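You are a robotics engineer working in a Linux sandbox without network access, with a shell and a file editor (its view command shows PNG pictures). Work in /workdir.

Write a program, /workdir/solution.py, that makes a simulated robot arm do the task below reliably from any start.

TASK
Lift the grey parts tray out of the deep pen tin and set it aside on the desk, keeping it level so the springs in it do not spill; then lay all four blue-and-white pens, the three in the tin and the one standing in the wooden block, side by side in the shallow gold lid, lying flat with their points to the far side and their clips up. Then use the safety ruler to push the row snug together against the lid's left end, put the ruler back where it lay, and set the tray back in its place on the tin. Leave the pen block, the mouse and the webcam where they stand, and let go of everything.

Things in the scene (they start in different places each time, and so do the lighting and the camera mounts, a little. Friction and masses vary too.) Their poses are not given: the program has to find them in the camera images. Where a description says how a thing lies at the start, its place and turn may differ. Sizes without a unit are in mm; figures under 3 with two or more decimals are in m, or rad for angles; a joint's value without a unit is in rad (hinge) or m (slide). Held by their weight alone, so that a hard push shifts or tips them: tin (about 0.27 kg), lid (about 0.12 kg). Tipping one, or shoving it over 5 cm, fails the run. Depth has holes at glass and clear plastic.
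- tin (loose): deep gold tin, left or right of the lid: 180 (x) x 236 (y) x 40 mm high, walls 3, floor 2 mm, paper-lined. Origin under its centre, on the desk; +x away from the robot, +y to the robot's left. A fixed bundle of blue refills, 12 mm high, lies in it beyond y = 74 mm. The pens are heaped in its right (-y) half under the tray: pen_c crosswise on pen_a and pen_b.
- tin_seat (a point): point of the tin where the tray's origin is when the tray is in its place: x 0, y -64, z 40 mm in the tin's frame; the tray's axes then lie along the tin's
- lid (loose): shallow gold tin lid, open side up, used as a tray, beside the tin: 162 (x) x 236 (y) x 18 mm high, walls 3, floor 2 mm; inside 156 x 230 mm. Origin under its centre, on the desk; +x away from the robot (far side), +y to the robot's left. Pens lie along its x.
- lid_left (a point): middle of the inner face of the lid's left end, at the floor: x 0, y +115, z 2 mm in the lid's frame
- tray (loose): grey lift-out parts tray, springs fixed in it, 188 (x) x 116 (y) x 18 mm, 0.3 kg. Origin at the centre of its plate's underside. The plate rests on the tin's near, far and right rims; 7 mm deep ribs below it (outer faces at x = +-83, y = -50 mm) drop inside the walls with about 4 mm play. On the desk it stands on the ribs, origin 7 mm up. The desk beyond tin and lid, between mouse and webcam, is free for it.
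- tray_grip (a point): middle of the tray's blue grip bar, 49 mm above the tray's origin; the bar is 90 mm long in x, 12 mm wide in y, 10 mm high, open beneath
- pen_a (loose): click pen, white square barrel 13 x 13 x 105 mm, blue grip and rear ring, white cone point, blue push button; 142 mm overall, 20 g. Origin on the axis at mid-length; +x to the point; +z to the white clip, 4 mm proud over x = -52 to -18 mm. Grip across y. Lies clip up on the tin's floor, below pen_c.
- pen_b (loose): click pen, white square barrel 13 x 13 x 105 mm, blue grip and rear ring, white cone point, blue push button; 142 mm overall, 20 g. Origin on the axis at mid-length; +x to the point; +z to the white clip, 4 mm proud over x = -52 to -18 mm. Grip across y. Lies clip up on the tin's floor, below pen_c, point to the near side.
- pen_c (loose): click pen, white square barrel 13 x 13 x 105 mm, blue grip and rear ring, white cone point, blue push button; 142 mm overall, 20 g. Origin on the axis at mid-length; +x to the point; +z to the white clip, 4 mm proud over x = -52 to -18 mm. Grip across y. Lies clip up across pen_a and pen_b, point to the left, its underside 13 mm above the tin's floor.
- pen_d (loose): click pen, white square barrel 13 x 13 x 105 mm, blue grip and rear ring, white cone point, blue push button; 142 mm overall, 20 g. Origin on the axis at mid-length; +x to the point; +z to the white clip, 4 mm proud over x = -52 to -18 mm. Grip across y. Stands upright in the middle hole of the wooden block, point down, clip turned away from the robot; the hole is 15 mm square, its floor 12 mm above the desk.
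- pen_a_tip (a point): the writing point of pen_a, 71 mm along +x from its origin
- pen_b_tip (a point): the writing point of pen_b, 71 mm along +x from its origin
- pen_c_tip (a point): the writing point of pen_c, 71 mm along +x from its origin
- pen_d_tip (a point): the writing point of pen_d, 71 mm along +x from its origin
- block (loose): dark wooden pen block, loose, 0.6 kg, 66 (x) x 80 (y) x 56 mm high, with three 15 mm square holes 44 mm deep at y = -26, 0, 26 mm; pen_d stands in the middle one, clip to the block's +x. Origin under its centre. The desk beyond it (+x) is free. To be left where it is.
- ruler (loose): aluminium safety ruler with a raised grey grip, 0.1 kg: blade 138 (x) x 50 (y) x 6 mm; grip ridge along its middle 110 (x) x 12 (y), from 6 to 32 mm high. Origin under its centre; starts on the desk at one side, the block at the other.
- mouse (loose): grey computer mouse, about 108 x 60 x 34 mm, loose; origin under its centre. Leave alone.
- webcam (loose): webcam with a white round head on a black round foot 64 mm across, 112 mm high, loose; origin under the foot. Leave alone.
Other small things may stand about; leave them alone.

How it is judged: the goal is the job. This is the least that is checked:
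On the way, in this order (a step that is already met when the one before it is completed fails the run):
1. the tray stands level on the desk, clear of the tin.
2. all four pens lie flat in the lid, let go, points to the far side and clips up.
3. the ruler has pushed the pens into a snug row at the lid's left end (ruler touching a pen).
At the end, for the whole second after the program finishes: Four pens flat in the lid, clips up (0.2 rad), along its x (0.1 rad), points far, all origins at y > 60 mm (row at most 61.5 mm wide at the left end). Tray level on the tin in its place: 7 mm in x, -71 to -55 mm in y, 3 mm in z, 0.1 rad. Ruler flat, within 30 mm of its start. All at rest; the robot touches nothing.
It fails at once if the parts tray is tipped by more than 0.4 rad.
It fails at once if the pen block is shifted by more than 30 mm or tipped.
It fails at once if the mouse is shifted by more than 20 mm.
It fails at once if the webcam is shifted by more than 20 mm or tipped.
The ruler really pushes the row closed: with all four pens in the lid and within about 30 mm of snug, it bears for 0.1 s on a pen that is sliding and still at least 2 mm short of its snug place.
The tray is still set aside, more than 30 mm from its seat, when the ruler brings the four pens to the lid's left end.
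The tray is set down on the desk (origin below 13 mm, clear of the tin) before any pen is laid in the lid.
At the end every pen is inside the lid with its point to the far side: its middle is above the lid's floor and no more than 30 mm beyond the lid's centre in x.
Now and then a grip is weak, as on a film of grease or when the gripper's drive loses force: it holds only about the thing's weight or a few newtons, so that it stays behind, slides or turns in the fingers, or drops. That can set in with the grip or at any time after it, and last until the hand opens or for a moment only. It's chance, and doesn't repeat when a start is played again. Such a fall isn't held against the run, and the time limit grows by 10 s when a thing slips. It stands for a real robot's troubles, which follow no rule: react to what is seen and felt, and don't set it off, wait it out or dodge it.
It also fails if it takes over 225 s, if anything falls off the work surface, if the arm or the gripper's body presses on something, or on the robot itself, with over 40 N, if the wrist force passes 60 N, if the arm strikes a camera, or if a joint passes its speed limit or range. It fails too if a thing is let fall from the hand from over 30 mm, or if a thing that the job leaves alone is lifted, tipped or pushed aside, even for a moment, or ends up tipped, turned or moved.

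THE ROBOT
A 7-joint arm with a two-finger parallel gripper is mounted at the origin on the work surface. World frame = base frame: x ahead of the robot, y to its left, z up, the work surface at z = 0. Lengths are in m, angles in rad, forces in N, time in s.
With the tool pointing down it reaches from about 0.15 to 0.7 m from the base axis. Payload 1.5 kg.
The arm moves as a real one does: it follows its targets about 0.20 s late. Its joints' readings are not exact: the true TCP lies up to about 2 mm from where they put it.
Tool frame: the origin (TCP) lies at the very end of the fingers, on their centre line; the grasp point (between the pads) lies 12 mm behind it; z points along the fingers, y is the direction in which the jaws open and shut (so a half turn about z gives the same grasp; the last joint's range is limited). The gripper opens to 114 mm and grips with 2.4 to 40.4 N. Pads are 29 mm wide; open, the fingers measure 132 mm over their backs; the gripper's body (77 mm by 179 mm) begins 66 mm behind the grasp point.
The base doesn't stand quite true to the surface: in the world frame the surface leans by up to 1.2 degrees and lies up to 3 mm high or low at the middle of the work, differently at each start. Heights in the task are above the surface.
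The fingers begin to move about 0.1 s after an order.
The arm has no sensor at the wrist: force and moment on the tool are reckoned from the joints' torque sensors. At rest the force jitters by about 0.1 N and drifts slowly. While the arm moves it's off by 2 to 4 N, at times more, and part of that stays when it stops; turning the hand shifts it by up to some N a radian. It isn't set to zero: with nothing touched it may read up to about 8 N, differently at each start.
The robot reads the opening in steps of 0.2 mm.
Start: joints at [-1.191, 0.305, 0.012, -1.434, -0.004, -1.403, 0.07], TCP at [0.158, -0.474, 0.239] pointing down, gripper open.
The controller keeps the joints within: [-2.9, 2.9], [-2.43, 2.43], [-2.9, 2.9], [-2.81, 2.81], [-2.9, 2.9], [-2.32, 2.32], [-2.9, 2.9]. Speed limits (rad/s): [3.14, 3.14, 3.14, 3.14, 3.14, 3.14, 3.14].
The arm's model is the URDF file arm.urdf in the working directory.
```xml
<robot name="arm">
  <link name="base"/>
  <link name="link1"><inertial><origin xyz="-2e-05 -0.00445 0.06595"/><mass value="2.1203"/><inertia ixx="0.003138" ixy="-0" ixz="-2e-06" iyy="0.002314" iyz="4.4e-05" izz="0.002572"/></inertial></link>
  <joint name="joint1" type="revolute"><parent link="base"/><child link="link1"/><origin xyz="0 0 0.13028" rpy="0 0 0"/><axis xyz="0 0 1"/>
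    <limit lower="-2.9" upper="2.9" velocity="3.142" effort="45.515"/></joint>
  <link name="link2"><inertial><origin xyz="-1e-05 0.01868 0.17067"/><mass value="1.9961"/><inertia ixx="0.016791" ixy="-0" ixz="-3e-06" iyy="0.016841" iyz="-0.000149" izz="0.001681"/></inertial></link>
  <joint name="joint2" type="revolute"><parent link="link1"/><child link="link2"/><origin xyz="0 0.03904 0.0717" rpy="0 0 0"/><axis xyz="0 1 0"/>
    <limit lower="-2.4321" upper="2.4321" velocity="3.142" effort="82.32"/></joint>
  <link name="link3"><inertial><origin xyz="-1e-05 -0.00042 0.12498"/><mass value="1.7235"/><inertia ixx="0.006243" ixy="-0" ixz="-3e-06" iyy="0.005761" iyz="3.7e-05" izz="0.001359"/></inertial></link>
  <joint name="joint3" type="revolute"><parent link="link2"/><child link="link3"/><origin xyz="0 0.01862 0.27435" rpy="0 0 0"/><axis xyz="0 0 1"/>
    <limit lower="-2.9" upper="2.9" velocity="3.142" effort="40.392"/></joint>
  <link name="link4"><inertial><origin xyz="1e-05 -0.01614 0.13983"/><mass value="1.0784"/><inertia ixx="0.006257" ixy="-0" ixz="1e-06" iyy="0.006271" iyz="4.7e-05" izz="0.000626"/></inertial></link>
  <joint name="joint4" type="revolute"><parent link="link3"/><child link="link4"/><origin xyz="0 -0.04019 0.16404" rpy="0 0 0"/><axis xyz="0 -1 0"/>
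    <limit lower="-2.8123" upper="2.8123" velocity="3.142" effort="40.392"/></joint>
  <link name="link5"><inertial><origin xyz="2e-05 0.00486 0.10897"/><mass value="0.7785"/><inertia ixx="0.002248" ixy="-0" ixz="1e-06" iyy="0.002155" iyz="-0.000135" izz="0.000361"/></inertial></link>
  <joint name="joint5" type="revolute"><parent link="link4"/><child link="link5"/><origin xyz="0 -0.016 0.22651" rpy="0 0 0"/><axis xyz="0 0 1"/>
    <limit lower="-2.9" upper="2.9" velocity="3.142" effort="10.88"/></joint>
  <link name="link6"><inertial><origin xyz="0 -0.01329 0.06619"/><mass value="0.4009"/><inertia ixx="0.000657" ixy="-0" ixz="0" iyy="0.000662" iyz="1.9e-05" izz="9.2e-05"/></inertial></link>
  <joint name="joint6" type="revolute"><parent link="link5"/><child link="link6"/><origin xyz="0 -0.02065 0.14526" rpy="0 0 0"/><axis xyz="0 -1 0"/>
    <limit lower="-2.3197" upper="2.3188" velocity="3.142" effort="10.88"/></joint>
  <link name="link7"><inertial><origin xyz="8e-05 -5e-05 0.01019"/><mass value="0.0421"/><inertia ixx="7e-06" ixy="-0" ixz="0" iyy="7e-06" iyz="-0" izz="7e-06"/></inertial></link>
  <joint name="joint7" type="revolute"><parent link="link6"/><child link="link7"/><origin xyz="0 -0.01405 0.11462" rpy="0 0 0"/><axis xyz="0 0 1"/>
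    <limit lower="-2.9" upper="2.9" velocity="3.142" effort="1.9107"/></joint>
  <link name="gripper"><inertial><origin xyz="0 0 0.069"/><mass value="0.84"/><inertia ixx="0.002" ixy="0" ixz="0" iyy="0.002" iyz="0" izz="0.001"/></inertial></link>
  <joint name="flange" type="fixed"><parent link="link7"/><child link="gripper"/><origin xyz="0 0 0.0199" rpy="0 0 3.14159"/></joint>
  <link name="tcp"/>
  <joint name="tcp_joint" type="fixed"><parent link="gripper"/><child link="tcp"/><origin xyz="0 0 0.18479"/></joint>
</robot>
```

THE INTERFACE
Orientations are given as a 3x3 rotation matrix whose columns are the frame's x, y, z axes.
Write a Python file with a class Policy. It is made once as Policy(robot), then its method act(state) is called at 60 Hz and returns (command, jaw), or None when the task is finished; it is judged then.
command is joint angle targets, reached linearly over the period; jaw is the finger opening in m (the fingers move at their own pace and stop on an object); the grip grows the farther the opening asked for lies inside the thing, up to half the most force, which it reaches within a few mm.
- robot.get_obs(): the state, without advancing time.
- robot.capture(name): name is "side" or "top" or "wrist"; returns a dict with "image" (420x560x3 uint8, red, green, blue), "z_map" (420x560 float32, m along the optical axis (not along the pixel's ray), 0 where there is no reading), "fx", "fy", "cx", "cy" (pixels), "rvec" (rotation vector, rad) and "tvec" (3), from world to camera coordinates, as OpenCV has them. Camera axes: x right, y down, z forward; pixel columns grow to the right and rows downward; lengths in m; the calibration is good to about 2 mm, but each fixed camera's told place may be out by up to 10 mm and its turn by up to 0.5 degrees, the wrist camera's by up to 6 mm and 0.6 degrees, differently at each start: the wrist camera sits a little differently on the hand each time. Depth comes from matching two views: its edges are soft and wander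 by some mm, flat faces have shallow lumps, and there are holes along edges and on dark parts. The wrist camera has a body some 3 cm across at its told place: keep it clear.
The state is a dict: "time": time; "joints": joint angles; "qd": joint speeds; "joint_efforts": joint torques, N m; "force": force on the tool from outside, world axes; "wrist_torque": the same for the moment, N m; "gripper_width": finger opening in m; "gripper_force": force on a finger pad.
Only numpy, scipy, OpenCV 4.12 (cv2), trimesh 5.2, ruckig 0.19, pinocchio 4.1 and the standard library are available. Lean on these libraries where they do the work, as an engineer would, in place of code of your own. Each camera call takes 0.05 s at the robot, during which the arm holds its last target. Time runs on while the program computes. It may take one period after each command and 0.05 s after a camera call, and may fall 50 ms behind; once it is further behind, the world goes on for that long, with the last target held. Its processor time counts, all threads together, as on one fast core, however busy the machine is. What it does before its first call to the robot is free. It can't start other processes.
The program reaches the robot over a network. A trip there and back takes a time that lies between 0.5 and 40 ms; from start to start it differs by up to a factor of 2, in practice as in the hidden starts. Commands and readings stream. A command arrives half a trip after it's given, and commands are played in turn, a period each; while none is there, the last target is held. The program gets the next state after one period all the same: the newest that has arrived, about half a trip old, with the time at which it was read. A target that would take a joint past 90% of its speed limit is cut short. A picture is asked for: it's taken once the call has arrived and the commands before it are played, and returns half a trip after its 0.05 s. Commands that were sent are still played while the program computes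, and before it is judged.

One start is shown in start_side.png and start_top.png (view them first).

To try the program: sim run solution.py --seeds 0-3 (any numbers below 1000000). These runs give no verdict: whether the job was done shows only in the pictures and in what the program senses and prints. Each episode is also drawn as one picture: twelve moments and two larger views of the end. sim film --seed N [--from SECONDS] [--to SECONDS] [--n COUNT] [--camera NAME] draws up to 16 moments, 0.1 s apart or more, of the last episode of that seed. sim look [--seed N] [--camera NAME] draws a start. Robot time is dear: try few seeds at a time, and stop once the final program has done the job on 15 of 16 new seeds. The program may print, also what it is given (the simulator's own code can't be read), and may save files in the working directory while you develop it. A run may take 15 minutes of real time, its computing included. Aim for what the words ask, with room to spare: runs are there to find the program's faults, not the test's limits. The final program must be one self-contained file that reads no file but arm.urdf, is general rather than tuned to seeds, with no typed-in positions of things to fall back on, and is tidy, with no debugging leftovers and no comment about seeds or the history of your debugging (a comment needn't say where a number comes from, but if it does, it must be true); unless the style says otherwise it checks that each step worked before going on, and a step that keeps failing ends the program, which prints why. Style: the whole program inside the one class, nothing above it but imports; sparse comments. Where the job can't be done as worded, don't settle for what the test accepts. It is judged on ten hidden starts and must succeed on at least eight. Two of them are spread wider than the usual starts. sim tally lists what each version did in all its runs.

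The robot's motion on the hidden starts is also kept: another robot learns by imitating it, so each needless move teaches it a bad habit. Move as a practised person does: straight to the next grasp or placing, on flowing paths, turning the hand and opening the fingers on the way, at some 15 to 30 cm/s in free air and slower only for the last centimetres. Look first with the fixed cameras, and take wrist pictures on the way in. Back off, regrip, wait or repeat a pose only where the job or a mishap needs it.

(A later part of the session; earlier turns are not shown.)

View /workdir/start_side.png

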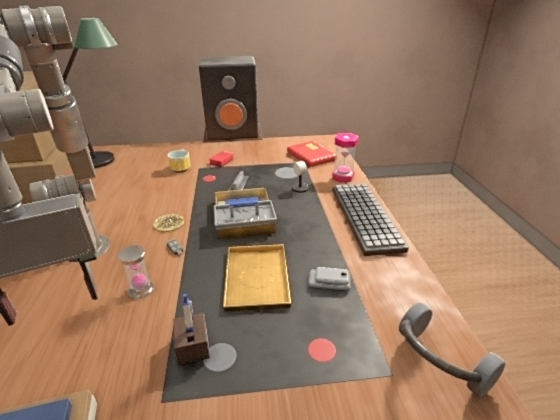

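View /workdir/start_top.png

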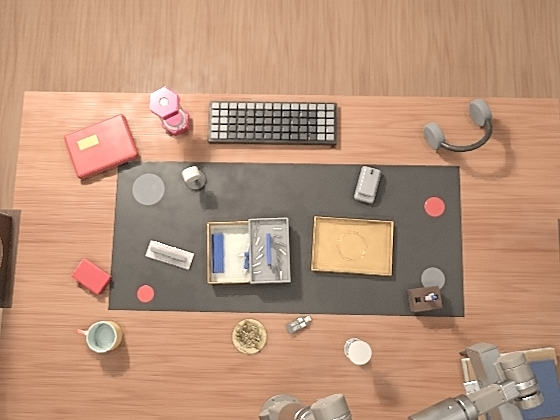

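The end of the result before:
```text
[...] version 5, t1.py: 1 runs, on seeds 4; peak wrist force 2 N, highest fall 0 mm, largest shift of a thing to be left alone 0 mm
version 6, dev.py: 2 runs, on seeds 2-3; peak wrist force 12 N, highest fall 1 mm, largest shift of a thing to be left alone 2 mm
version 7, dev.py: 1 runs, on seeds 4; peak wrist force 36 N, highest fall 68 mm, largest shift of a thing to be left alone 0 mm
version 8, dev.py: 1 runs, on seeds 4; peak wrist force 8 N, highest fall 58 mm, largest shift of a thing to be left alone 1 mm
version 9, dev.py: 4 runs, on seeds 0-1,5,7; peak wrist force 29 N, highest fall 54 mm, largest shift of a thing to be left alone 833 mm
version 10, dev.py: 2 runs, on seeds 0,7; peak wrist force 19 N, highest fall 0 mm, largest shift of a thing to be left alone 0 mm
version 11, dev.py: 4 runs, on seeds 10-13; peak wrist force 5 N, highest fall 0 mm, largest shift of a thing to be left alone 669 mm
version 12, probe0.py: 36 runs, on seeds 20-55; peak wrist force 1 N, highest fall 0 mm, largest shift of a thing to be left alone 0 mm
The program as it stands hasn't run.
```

```bash
cd /workdir && ls -lt | head -60; sim --help; sim tally --help; cat out.txt | grep -v DBG | cut -c1-200 | head -120
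```

```text
total 11228
-rw-r--r-- 1 agent agent 4380779 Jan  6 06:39 m.png
-rw-r--r-- 1 agent agent    1268 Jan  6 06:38 an10.py
-rw-r--r-- 1 agent agent   57762 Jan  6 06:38 solution.py
drwxr-xr-x 2 agent agent    4096 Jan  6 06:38 d
-rw-r--r-- 1 agent agent     432 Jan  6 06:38 map.txt
-rw-r--r-- 1 agent agent     327 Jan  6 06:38 probe0.py
-rw-r--r-- 1 agent agent   10085 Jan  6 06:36 out.txt
drwxr-xr-x 2 agent agent    4096 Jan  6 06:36 pics
-rw-r--r-- 1 agent agent   57985 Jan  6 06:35 dev.py
-rw-r--r-- 1 agent agent    1060 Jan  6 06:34 rolltest.py
-rw-r--r-- 1 agent agent     443 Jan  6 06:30 sh2.py
-rw-r--r-- 1 agent agent   24816 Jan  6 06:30 out1.txt
-rw-r--r-- 1 agent agent     959 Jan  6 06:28 inj_.py
-rw-r--r-- 1 agent agent     152 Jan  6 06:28 inject.sh
-rw-r--r-- 1 agent agent     922 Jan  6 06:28 inj.py
-rw-r--r-- 1 agent agent    1406 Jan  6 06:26 replay.py
-rw-r--r-- 1 agent agent     414 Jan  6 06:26 shots.py
-rw-r--r-- 1 agent agent     186 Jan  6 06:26 ld.py
-rw-r--r-- 1 agent agent    1037 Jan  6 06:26 mk.py
-rw-r--r-- 1 agent agent    1205 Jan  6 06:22 sides.py
-rw-r--r-- 1 agent agent   47997 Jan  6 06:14 t1.py
-rw-r--r-- 1 agent agent    1377 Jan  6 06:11 ident.py
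-rw-r--r-- 1 agent agent     447 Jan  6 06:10 tr.py
-rw-r--r-- 1 agent agent     255 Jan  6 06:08 ed.py
-rw-r--r-- 1 agent agent    1692 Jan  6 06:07 an9.py
-rw-r--r-- 1 agent agent     163 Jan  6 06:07 off.py
-rw-r--r-- 1 agent agent    1116 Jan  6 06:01 an8.py
-rw-r--r-- 1 agent agent    2539 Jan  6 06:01 an7.py
-rw-r--r-- 1 agent agent    2920 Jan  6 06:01 perc.py
-rw-r--r-- 1 agent agent    1180 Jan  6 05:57 an6.py
-rw-r--r-- 1 agent agent 6112853 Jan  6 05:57 m2.png
-rw-r--r-- 1 agent agent     397 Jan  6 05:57 an5.py
-rw-r--r-- 1 agent agent    9105 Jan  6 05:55 probe1.py
-rw-r--r-- 1 agent agent    6495 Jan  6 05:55 core.py
-rw-r--r-- 1 agent agent     847 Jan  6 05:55 an4.py
-rw-r--r-- 1 agent agent    2738 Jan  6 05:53 an3.py
-rw-r--r-- 1 agent agent    1405 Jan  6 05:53 an2.py
-rw-r--r-- 1 agent agent     973 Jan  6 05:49 an1.py
-rw-r--r-- 1 agent agent    1237 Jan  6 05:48 an0.py
-rw-r--r-- 1 agent agent    3461 Jan  1  1970 arm.urdf
-rw-r--r-- 1 agent agent  312280 Jan  1  1970 start_side.png
-rw-r--r-- 1 agent agent  320707 Jan  1  1970 start_top.png
usage: sim [-h] {run,look,film,tally} ...

positional arguments:
  {run,look,film,tally}

options:
  -h, --help            show this help message and exit
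usage: sim tally [-h] [program]

positional arguments:
  program

options:
  -h, --help  show this help message and exit
seed 10: ran (50.29 s, 0.32 s of it while the program computed)
  peaks (forces smoothed over 0.04 s; joint_speed as a share of its limit): {'wrist_N': 5.14, 'joint_speed': 0.61}
  printed:
      6.8 s  setting the tray aside: ok
     17.1 s  laying a pen: ok
     24.5 s  laying a pen: ok
     32.2 s  laying a pen: ok
     40.2 s  laying a pen: ok
    row of pens: 51.6 mm from the lid's end to the ruler
    Stopped: the pens do not close into a row
    saved d/run_502_-166.pkl
seed 11: ran (43.14 s, 0.2 s of it while the program computed)
  peaks (forces smoothed over 0.04 s; joint_speed as a share of its limit): {'wrist_N': 4.3, 'joint_speed': 0.62}
  printed:
      6.3 s  setting the tray aside: ok
     17.3 s  laying a pen: ok
     24.9 s  laying a pen: ok
     32.5 s  laying a pen: ok
    Stopped: a pen is nowhere to be seen
    saved d/run_443_-313.pkl
seed 12: ran (49.48 s, 0.43 s of it while the program computed)
  peaks (forces smoothed over 0.04 s; joint_speed as a share of its limit): {'wrist_N': 4.91, 'joint_speed': 0.63}
  printed:
      8.1 s  setting the tray aside: ok
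     19.4 s  laying a pen: ok
     25.7 s  laying a pen: ok
     31.9 s  laying a pen: ok
     39.1 s  laying a pen: ok
    row of pens: 52.0 mm from the lid's end to the ruler
    Stopped: the pens do not close into a row
    saved d/run_545_197.pkl
seed 13: ran (14.57 s, 0.28 s of it while the program computed)
  peaks (forces smoothed over 0.04 s; joint_speed as a share of its limit): {'wrist_N': 4.74, 'joint_speed': 0.55}
  printed:
      8.6 s  setting the tray aside: the tray does not stand level on the desk
     10.2 s  setting the tray aside: the tray is not in sight
     11.6 s  setting the tray aside: the tray is not in sight
     13.0 s  setting the tray aside: the tray is not in sight
    Stopped: setting the tray aside failed 4 times
    saved d/run_515_27.pkl
seed 10 drawn, picture: /workdir/pics/film_27_10.png
seed 11 drawn, picture: /workdir/pics/film_27_11.png
seed 12 drawn, picture: /workdir/pics/film_27_12.png
seed 13 drawn, picture: /workdir/pics/film_27_13.png
4 run
```

View /workdir/pics/film_27_10.png

View /workdir/pics/film_27_11.png

View /workdir/pics/film_27_12.png

View /workdir/pics/film_27_13.png

```bash
cd /workdir && ls -lt pics; sim film --help
```

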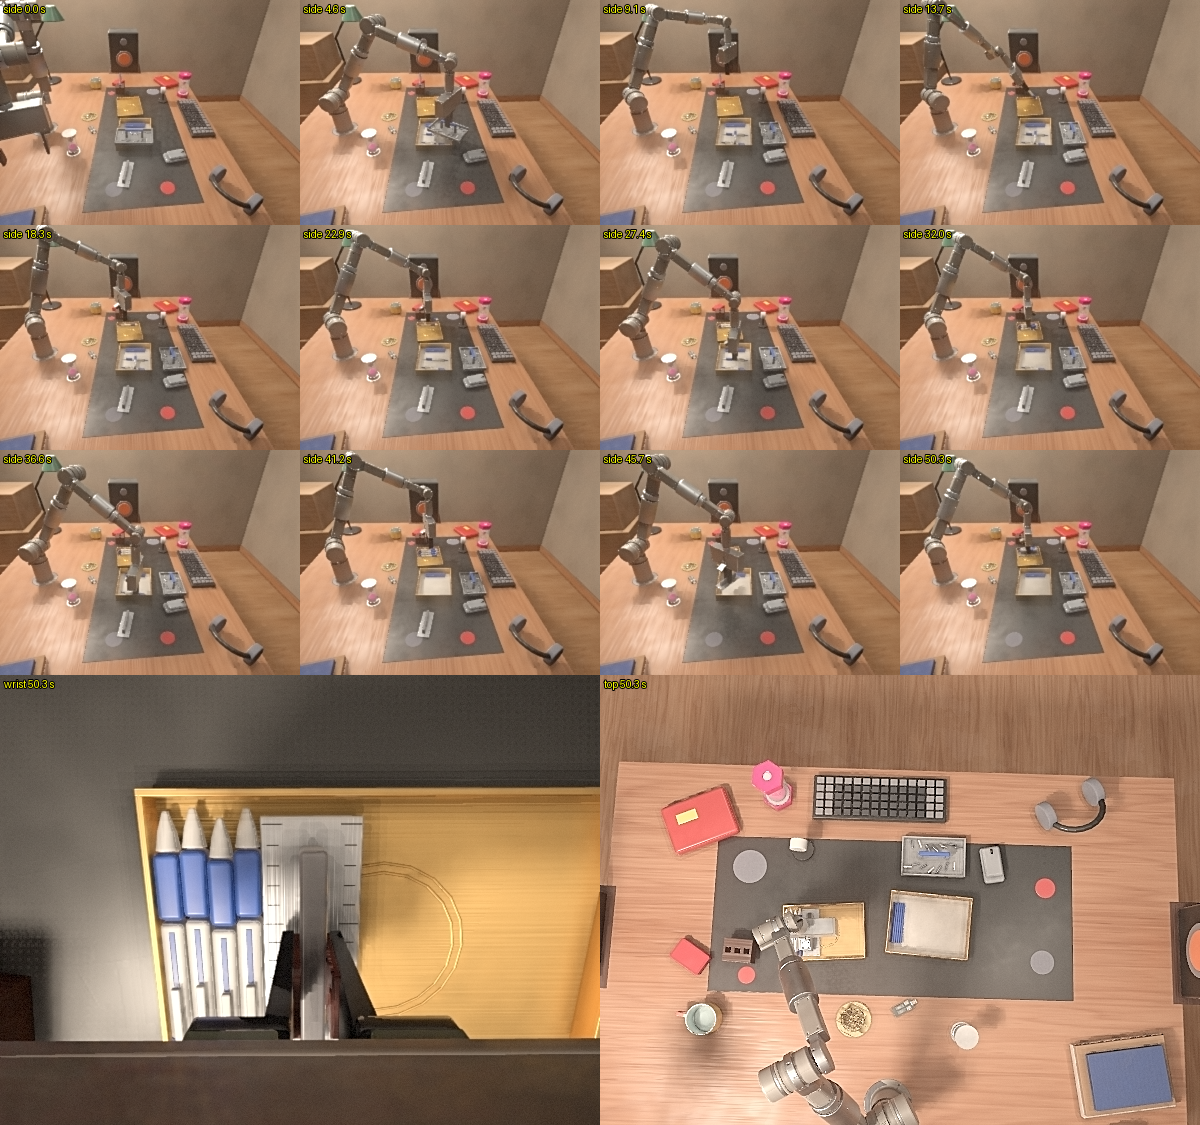

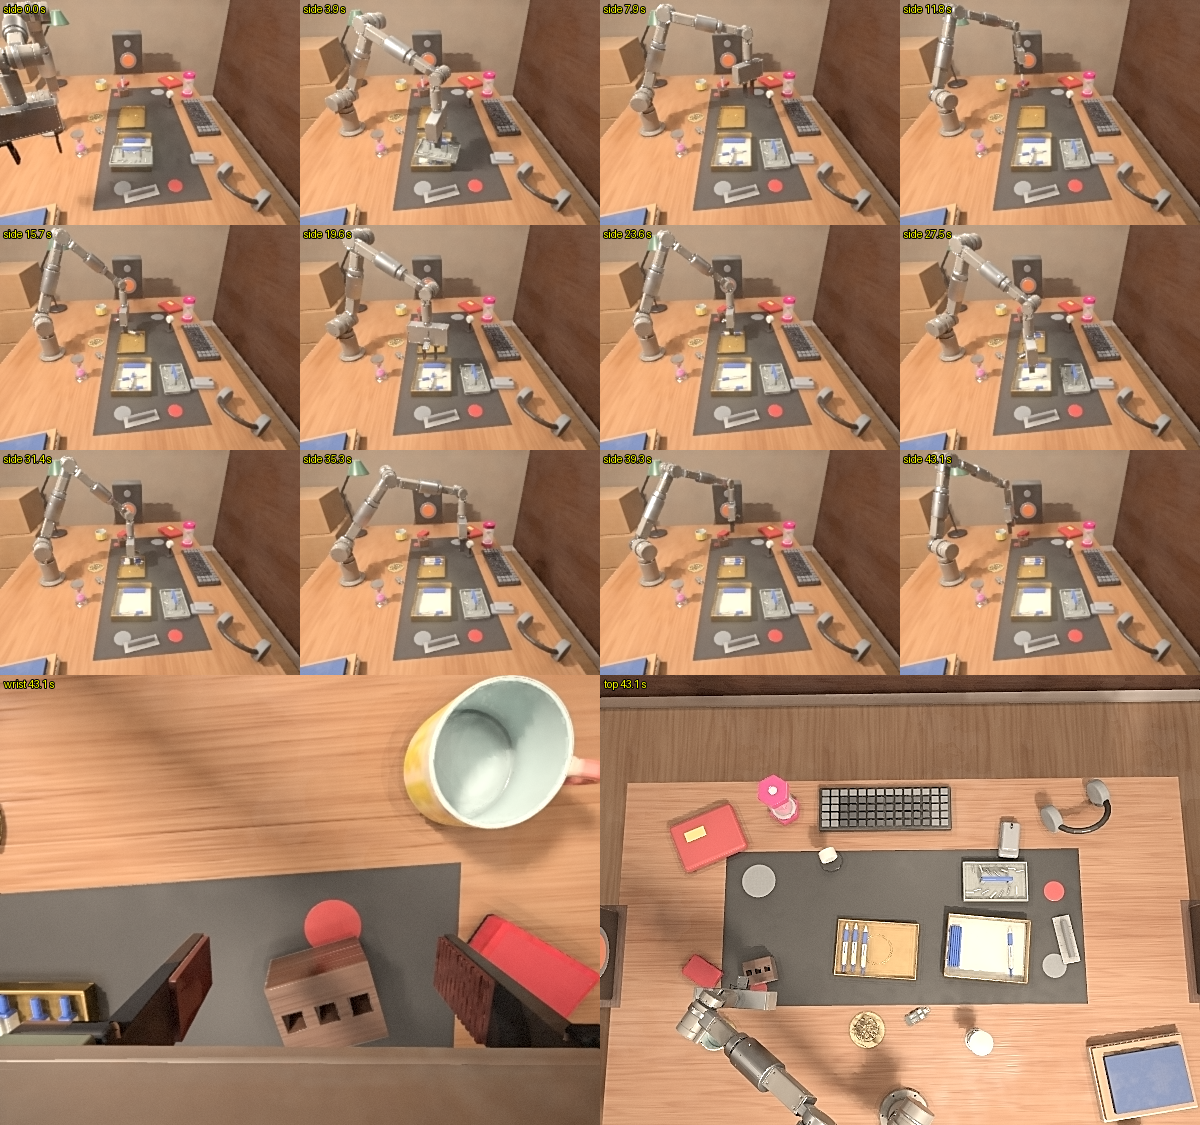

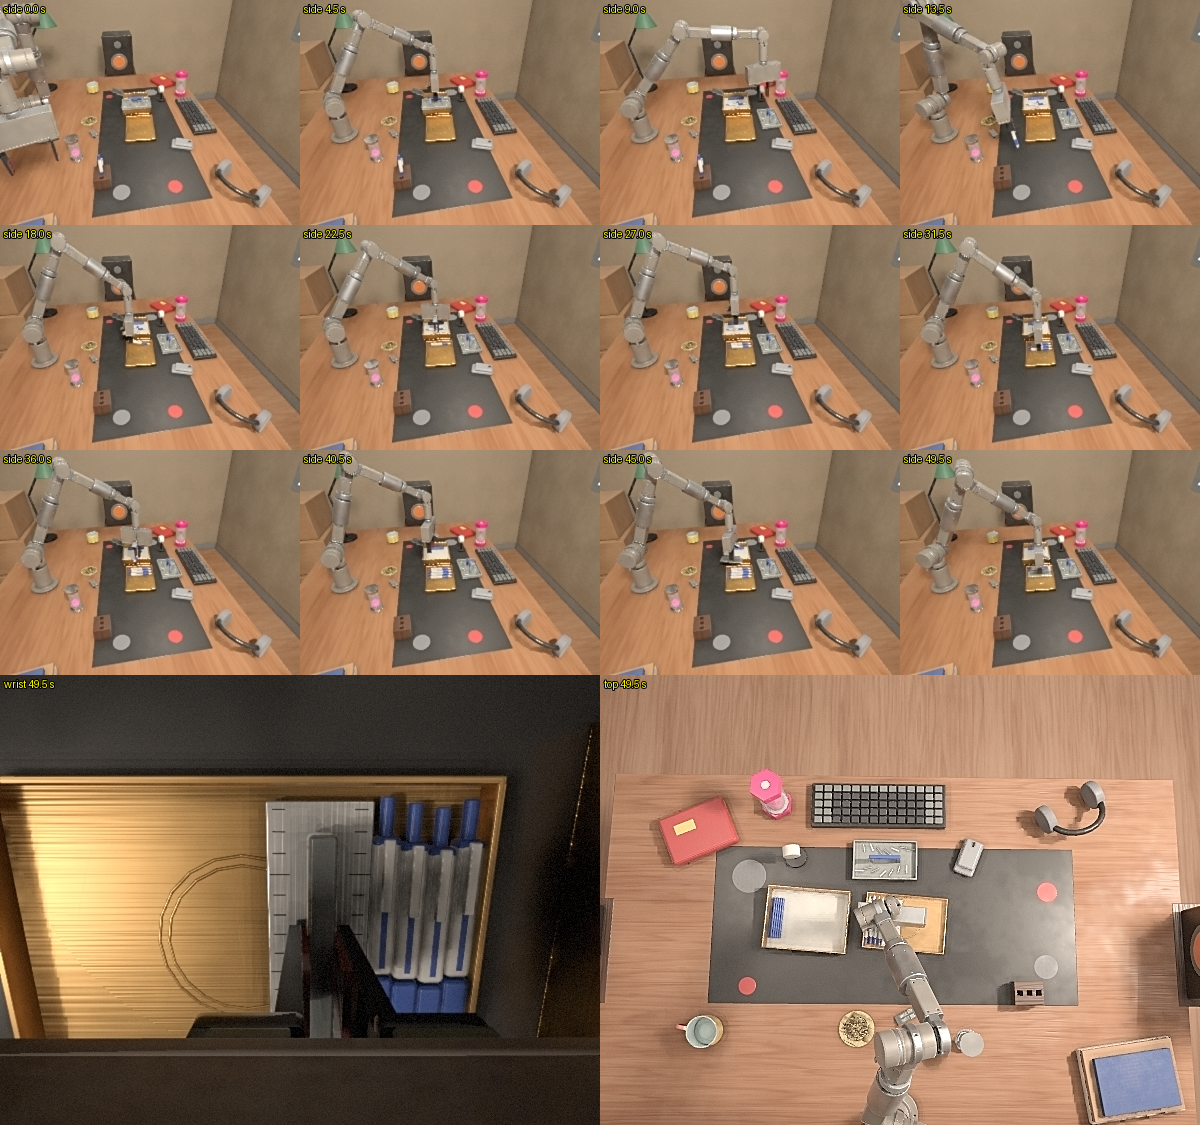

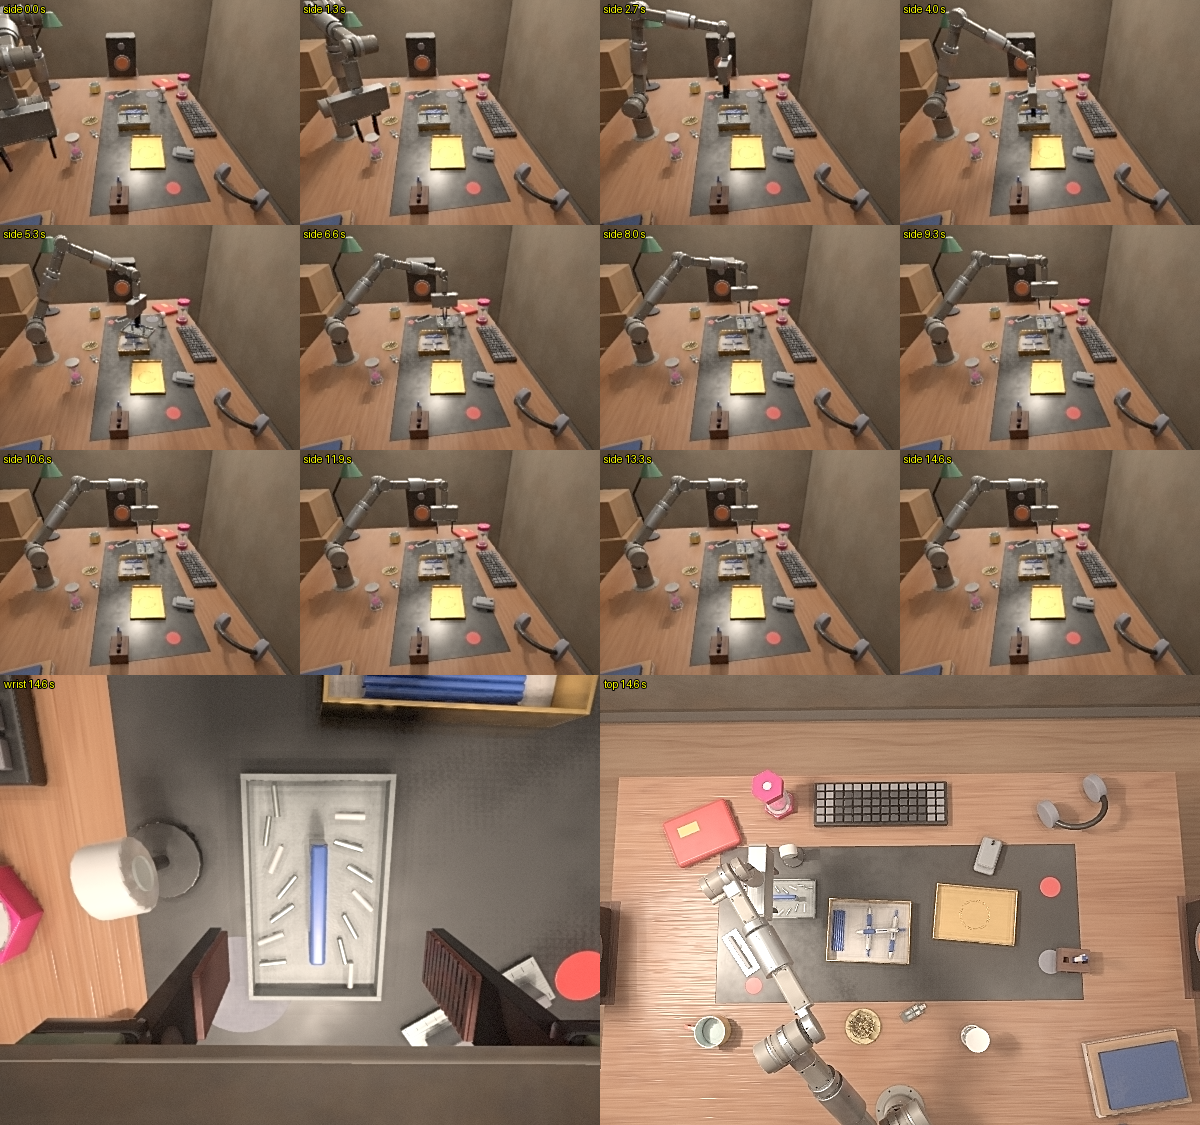

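```text
total 38388
-rw-r--r-- 1 agent agent 1690608 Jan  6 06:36 film_27_13.png
-rw-r--r-- 1 agent agent 1846855 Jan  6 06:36 film_27_12.png
-rw-r--r-- 1 agent agent 1852989 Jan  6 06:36 film_27_11.png
-rw-r--r-- 1 agent agent 1808222 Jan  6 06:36 film_27_10.png
-rw-r--r-- 1 agent agent 1806693 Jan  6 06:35 film_23_7.png
-rw-r--r-- 1 agent agent 1764104 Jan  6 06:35 film_23_0.png
-rw-r--r-- 1 agent agent 1852392 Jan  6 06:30 film_21_7.png
-rw-r--r-- 1 agent agent 1896404 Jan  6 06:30 film_21_5.png
-rw-r--r-- 1 agent agent 1883418 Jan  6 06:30 film_21_1.png
-rw-r--r-- 1 agent agent 1875228 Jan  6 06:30 film_21_0.png
-rw-r--r-- 1 agent agent 1877179 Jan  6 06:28 film_17_4.png
-rw-r--r-- 1 agent agent 1519640 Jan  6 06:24 part_1_4.png
-rw-r--r-- 1 agent agent 1849293 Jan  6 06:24 film_16_4.png
-rw-r--r-- 1 agent agent 1861677 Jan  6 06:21 film_15_3.png
-rw-r--r-- 1 agent agent 1906149 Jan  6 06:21 film_15_2.png
-rw-r--r-- 1 agent agent 1675670 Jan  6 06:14 film_13_4.png
-rw-r--r-- 1 agent agent 1603523 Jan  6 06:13 film_12_3.png
-rw-r--r-- 1 agent agent 1246263 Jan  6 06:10 part_0_2.png
-rw-r--r-- 1 agent agent 1794335 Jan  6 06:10 film_11_2.png
-rw-r--r-- 1 agent agent 1824356 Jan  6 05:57 film_10_3.png
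-rw-r--r-- 1 agent agent 1875984 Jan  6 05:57 film_10_2.png
-rw-r--r-- 1 agent agent  318669 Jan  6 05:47 look_6.png
-rw-r--r-- 1 agent agent  325451 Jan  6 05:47 look_5.png
-rw-r--r-- 1 agent agent  321382 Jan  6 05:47 look_4.png
-rw-r--r-- 1 agent agent  324791 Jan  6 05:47 look_3.png
-rw-r--r-- 1 agent agent  325119 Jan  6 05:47 look_2.png
-rw-r--r-- 1 agent agent  322332 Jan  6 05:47 look_1.png
usage: sim film [-h] [--seed SEED] [--from START] [--to STOP] [--n N]
                [--camera CAMERA]

options:
  -h, --help       show this help message and exit
  --seed SEED
  --from START
  --to STOP
  --n N
  --camera CAMERA
```

```bash
cd /workdir && cat ld.py; cat > chk.py <<'E'
import pickle,numpy as np,glob,os
for f in sorted(glob.glob('d/run_*.pkl'),key=os.path.getmtime)[-10:]:
    L=pickle.load(open(f,'rb'))['log']
    g=[(l[0]['time'],l[3]) for a,l in zip(L,L[1:]) if l[1][1]==0 and a[1][1]>0]
    print(f,'end %.1f'%L[-1][0]['time'],'last grip at %.1f'%g[-1][0],g[-1][1].round(3),'end',L[-1][3].round(3),'dist mm',round(1e3*np.linalg.norm((g[-1][1]-L[-1][3])[:2])))
E
python3 chk.py; grep -v DBG out1.txt | cut -c1-150 | grep -E "seed|Stopped|Done|saved"
```

```text
import pickle
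def load(f):
    d=pickle.load(open(f,'rb'))
    if 'shots' not in d: d['shots']=sum((pickle.load(open(f+'.%d'%(i//30),'rb')) for i in range(0,d['n'],30)),[])
    return d
d/run_494_3.pkl end 77.1 last grip at 74.2 [0.487 0.015 0.077] end [0.493 0.016 0.139] dist mm 6
d/run_474_-255.pkl end 68.9 last grip at 64.5 [0.677 0.008 0.043] end [ 0.48  -0.253  0.14 ] dist mm 327
d/run_567_197.pkl end 80.2 last grip at 76.0 [0.73  0.006 0.042] end [0.568 0.178 0.14 ] dist mm 235
d/run_479_24.pkl end 86.6 last grip at 82.5 [0.681 0.033 0.043] end [0.473 0.024 0.14 ] dist mm 208
d/run_494_-124.pkl end 37.1 last grip at 33.8 [0.501 0.22  0.078] end [0.504 0.214 0.079] dist mm 6
d/run_598_123.pkl end 37.6 last grip at 34.5 [ 0.613 -0.17   0.077] end [ 0.614 -0.171  0.079] dist mm 2
d/run_515_27.pkl end 13.2 last grip at 3.9 [0.498 0.023 0.076] end [0.599 0.337 0.14 ] dist mm 330
d/run_443_-313.pkl end 41.7 last grip at 28.0 [ 0.454 -0.249  0.008] end [0.325 0.405 0.13 ] dist mm 666
d/run_545_197.pkl end 48.0 last grip at 42.6 [0.42  0.467 0.014] end [0.537 0.005 0.015] dist mm 477
d/run_502_-166.pkl end 48.8 last grip at 43.9 [ 0.457 -0.368  0.013] end [0.476 0.236 0.016] dist mm 605
seed 0: ran (88.48 s, 0.44 s of it while the program computed)
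    Stopped: the row of pens does not close
    saved d/run_494_-124.pkl
seed 1: ran (81.65 s, 0.42 s of it while the program computed)
    Done.
    saved d/run_567_197.pkl
seed 5: ran (88.07 s, 0.42 s of it while the program computed)
    Done.
    saved d/run_479_24.pkl
seed 7: ran (82.07 s, 0.46 s of it while the program computed)
    Stopped: laying a pen failed 6 times
    saved d/run_598_123.pkl
seed 0 drawn, picture: /workdir/pics/film_21_0.png
seed 1 drawn, picture: /workdir/pics/film_21_1.png
seed 5 drawn, picture: /workdir/pics/film_21_5.png
seed 7 drawn, picture: /workdir/pics/film_21_7.png
```

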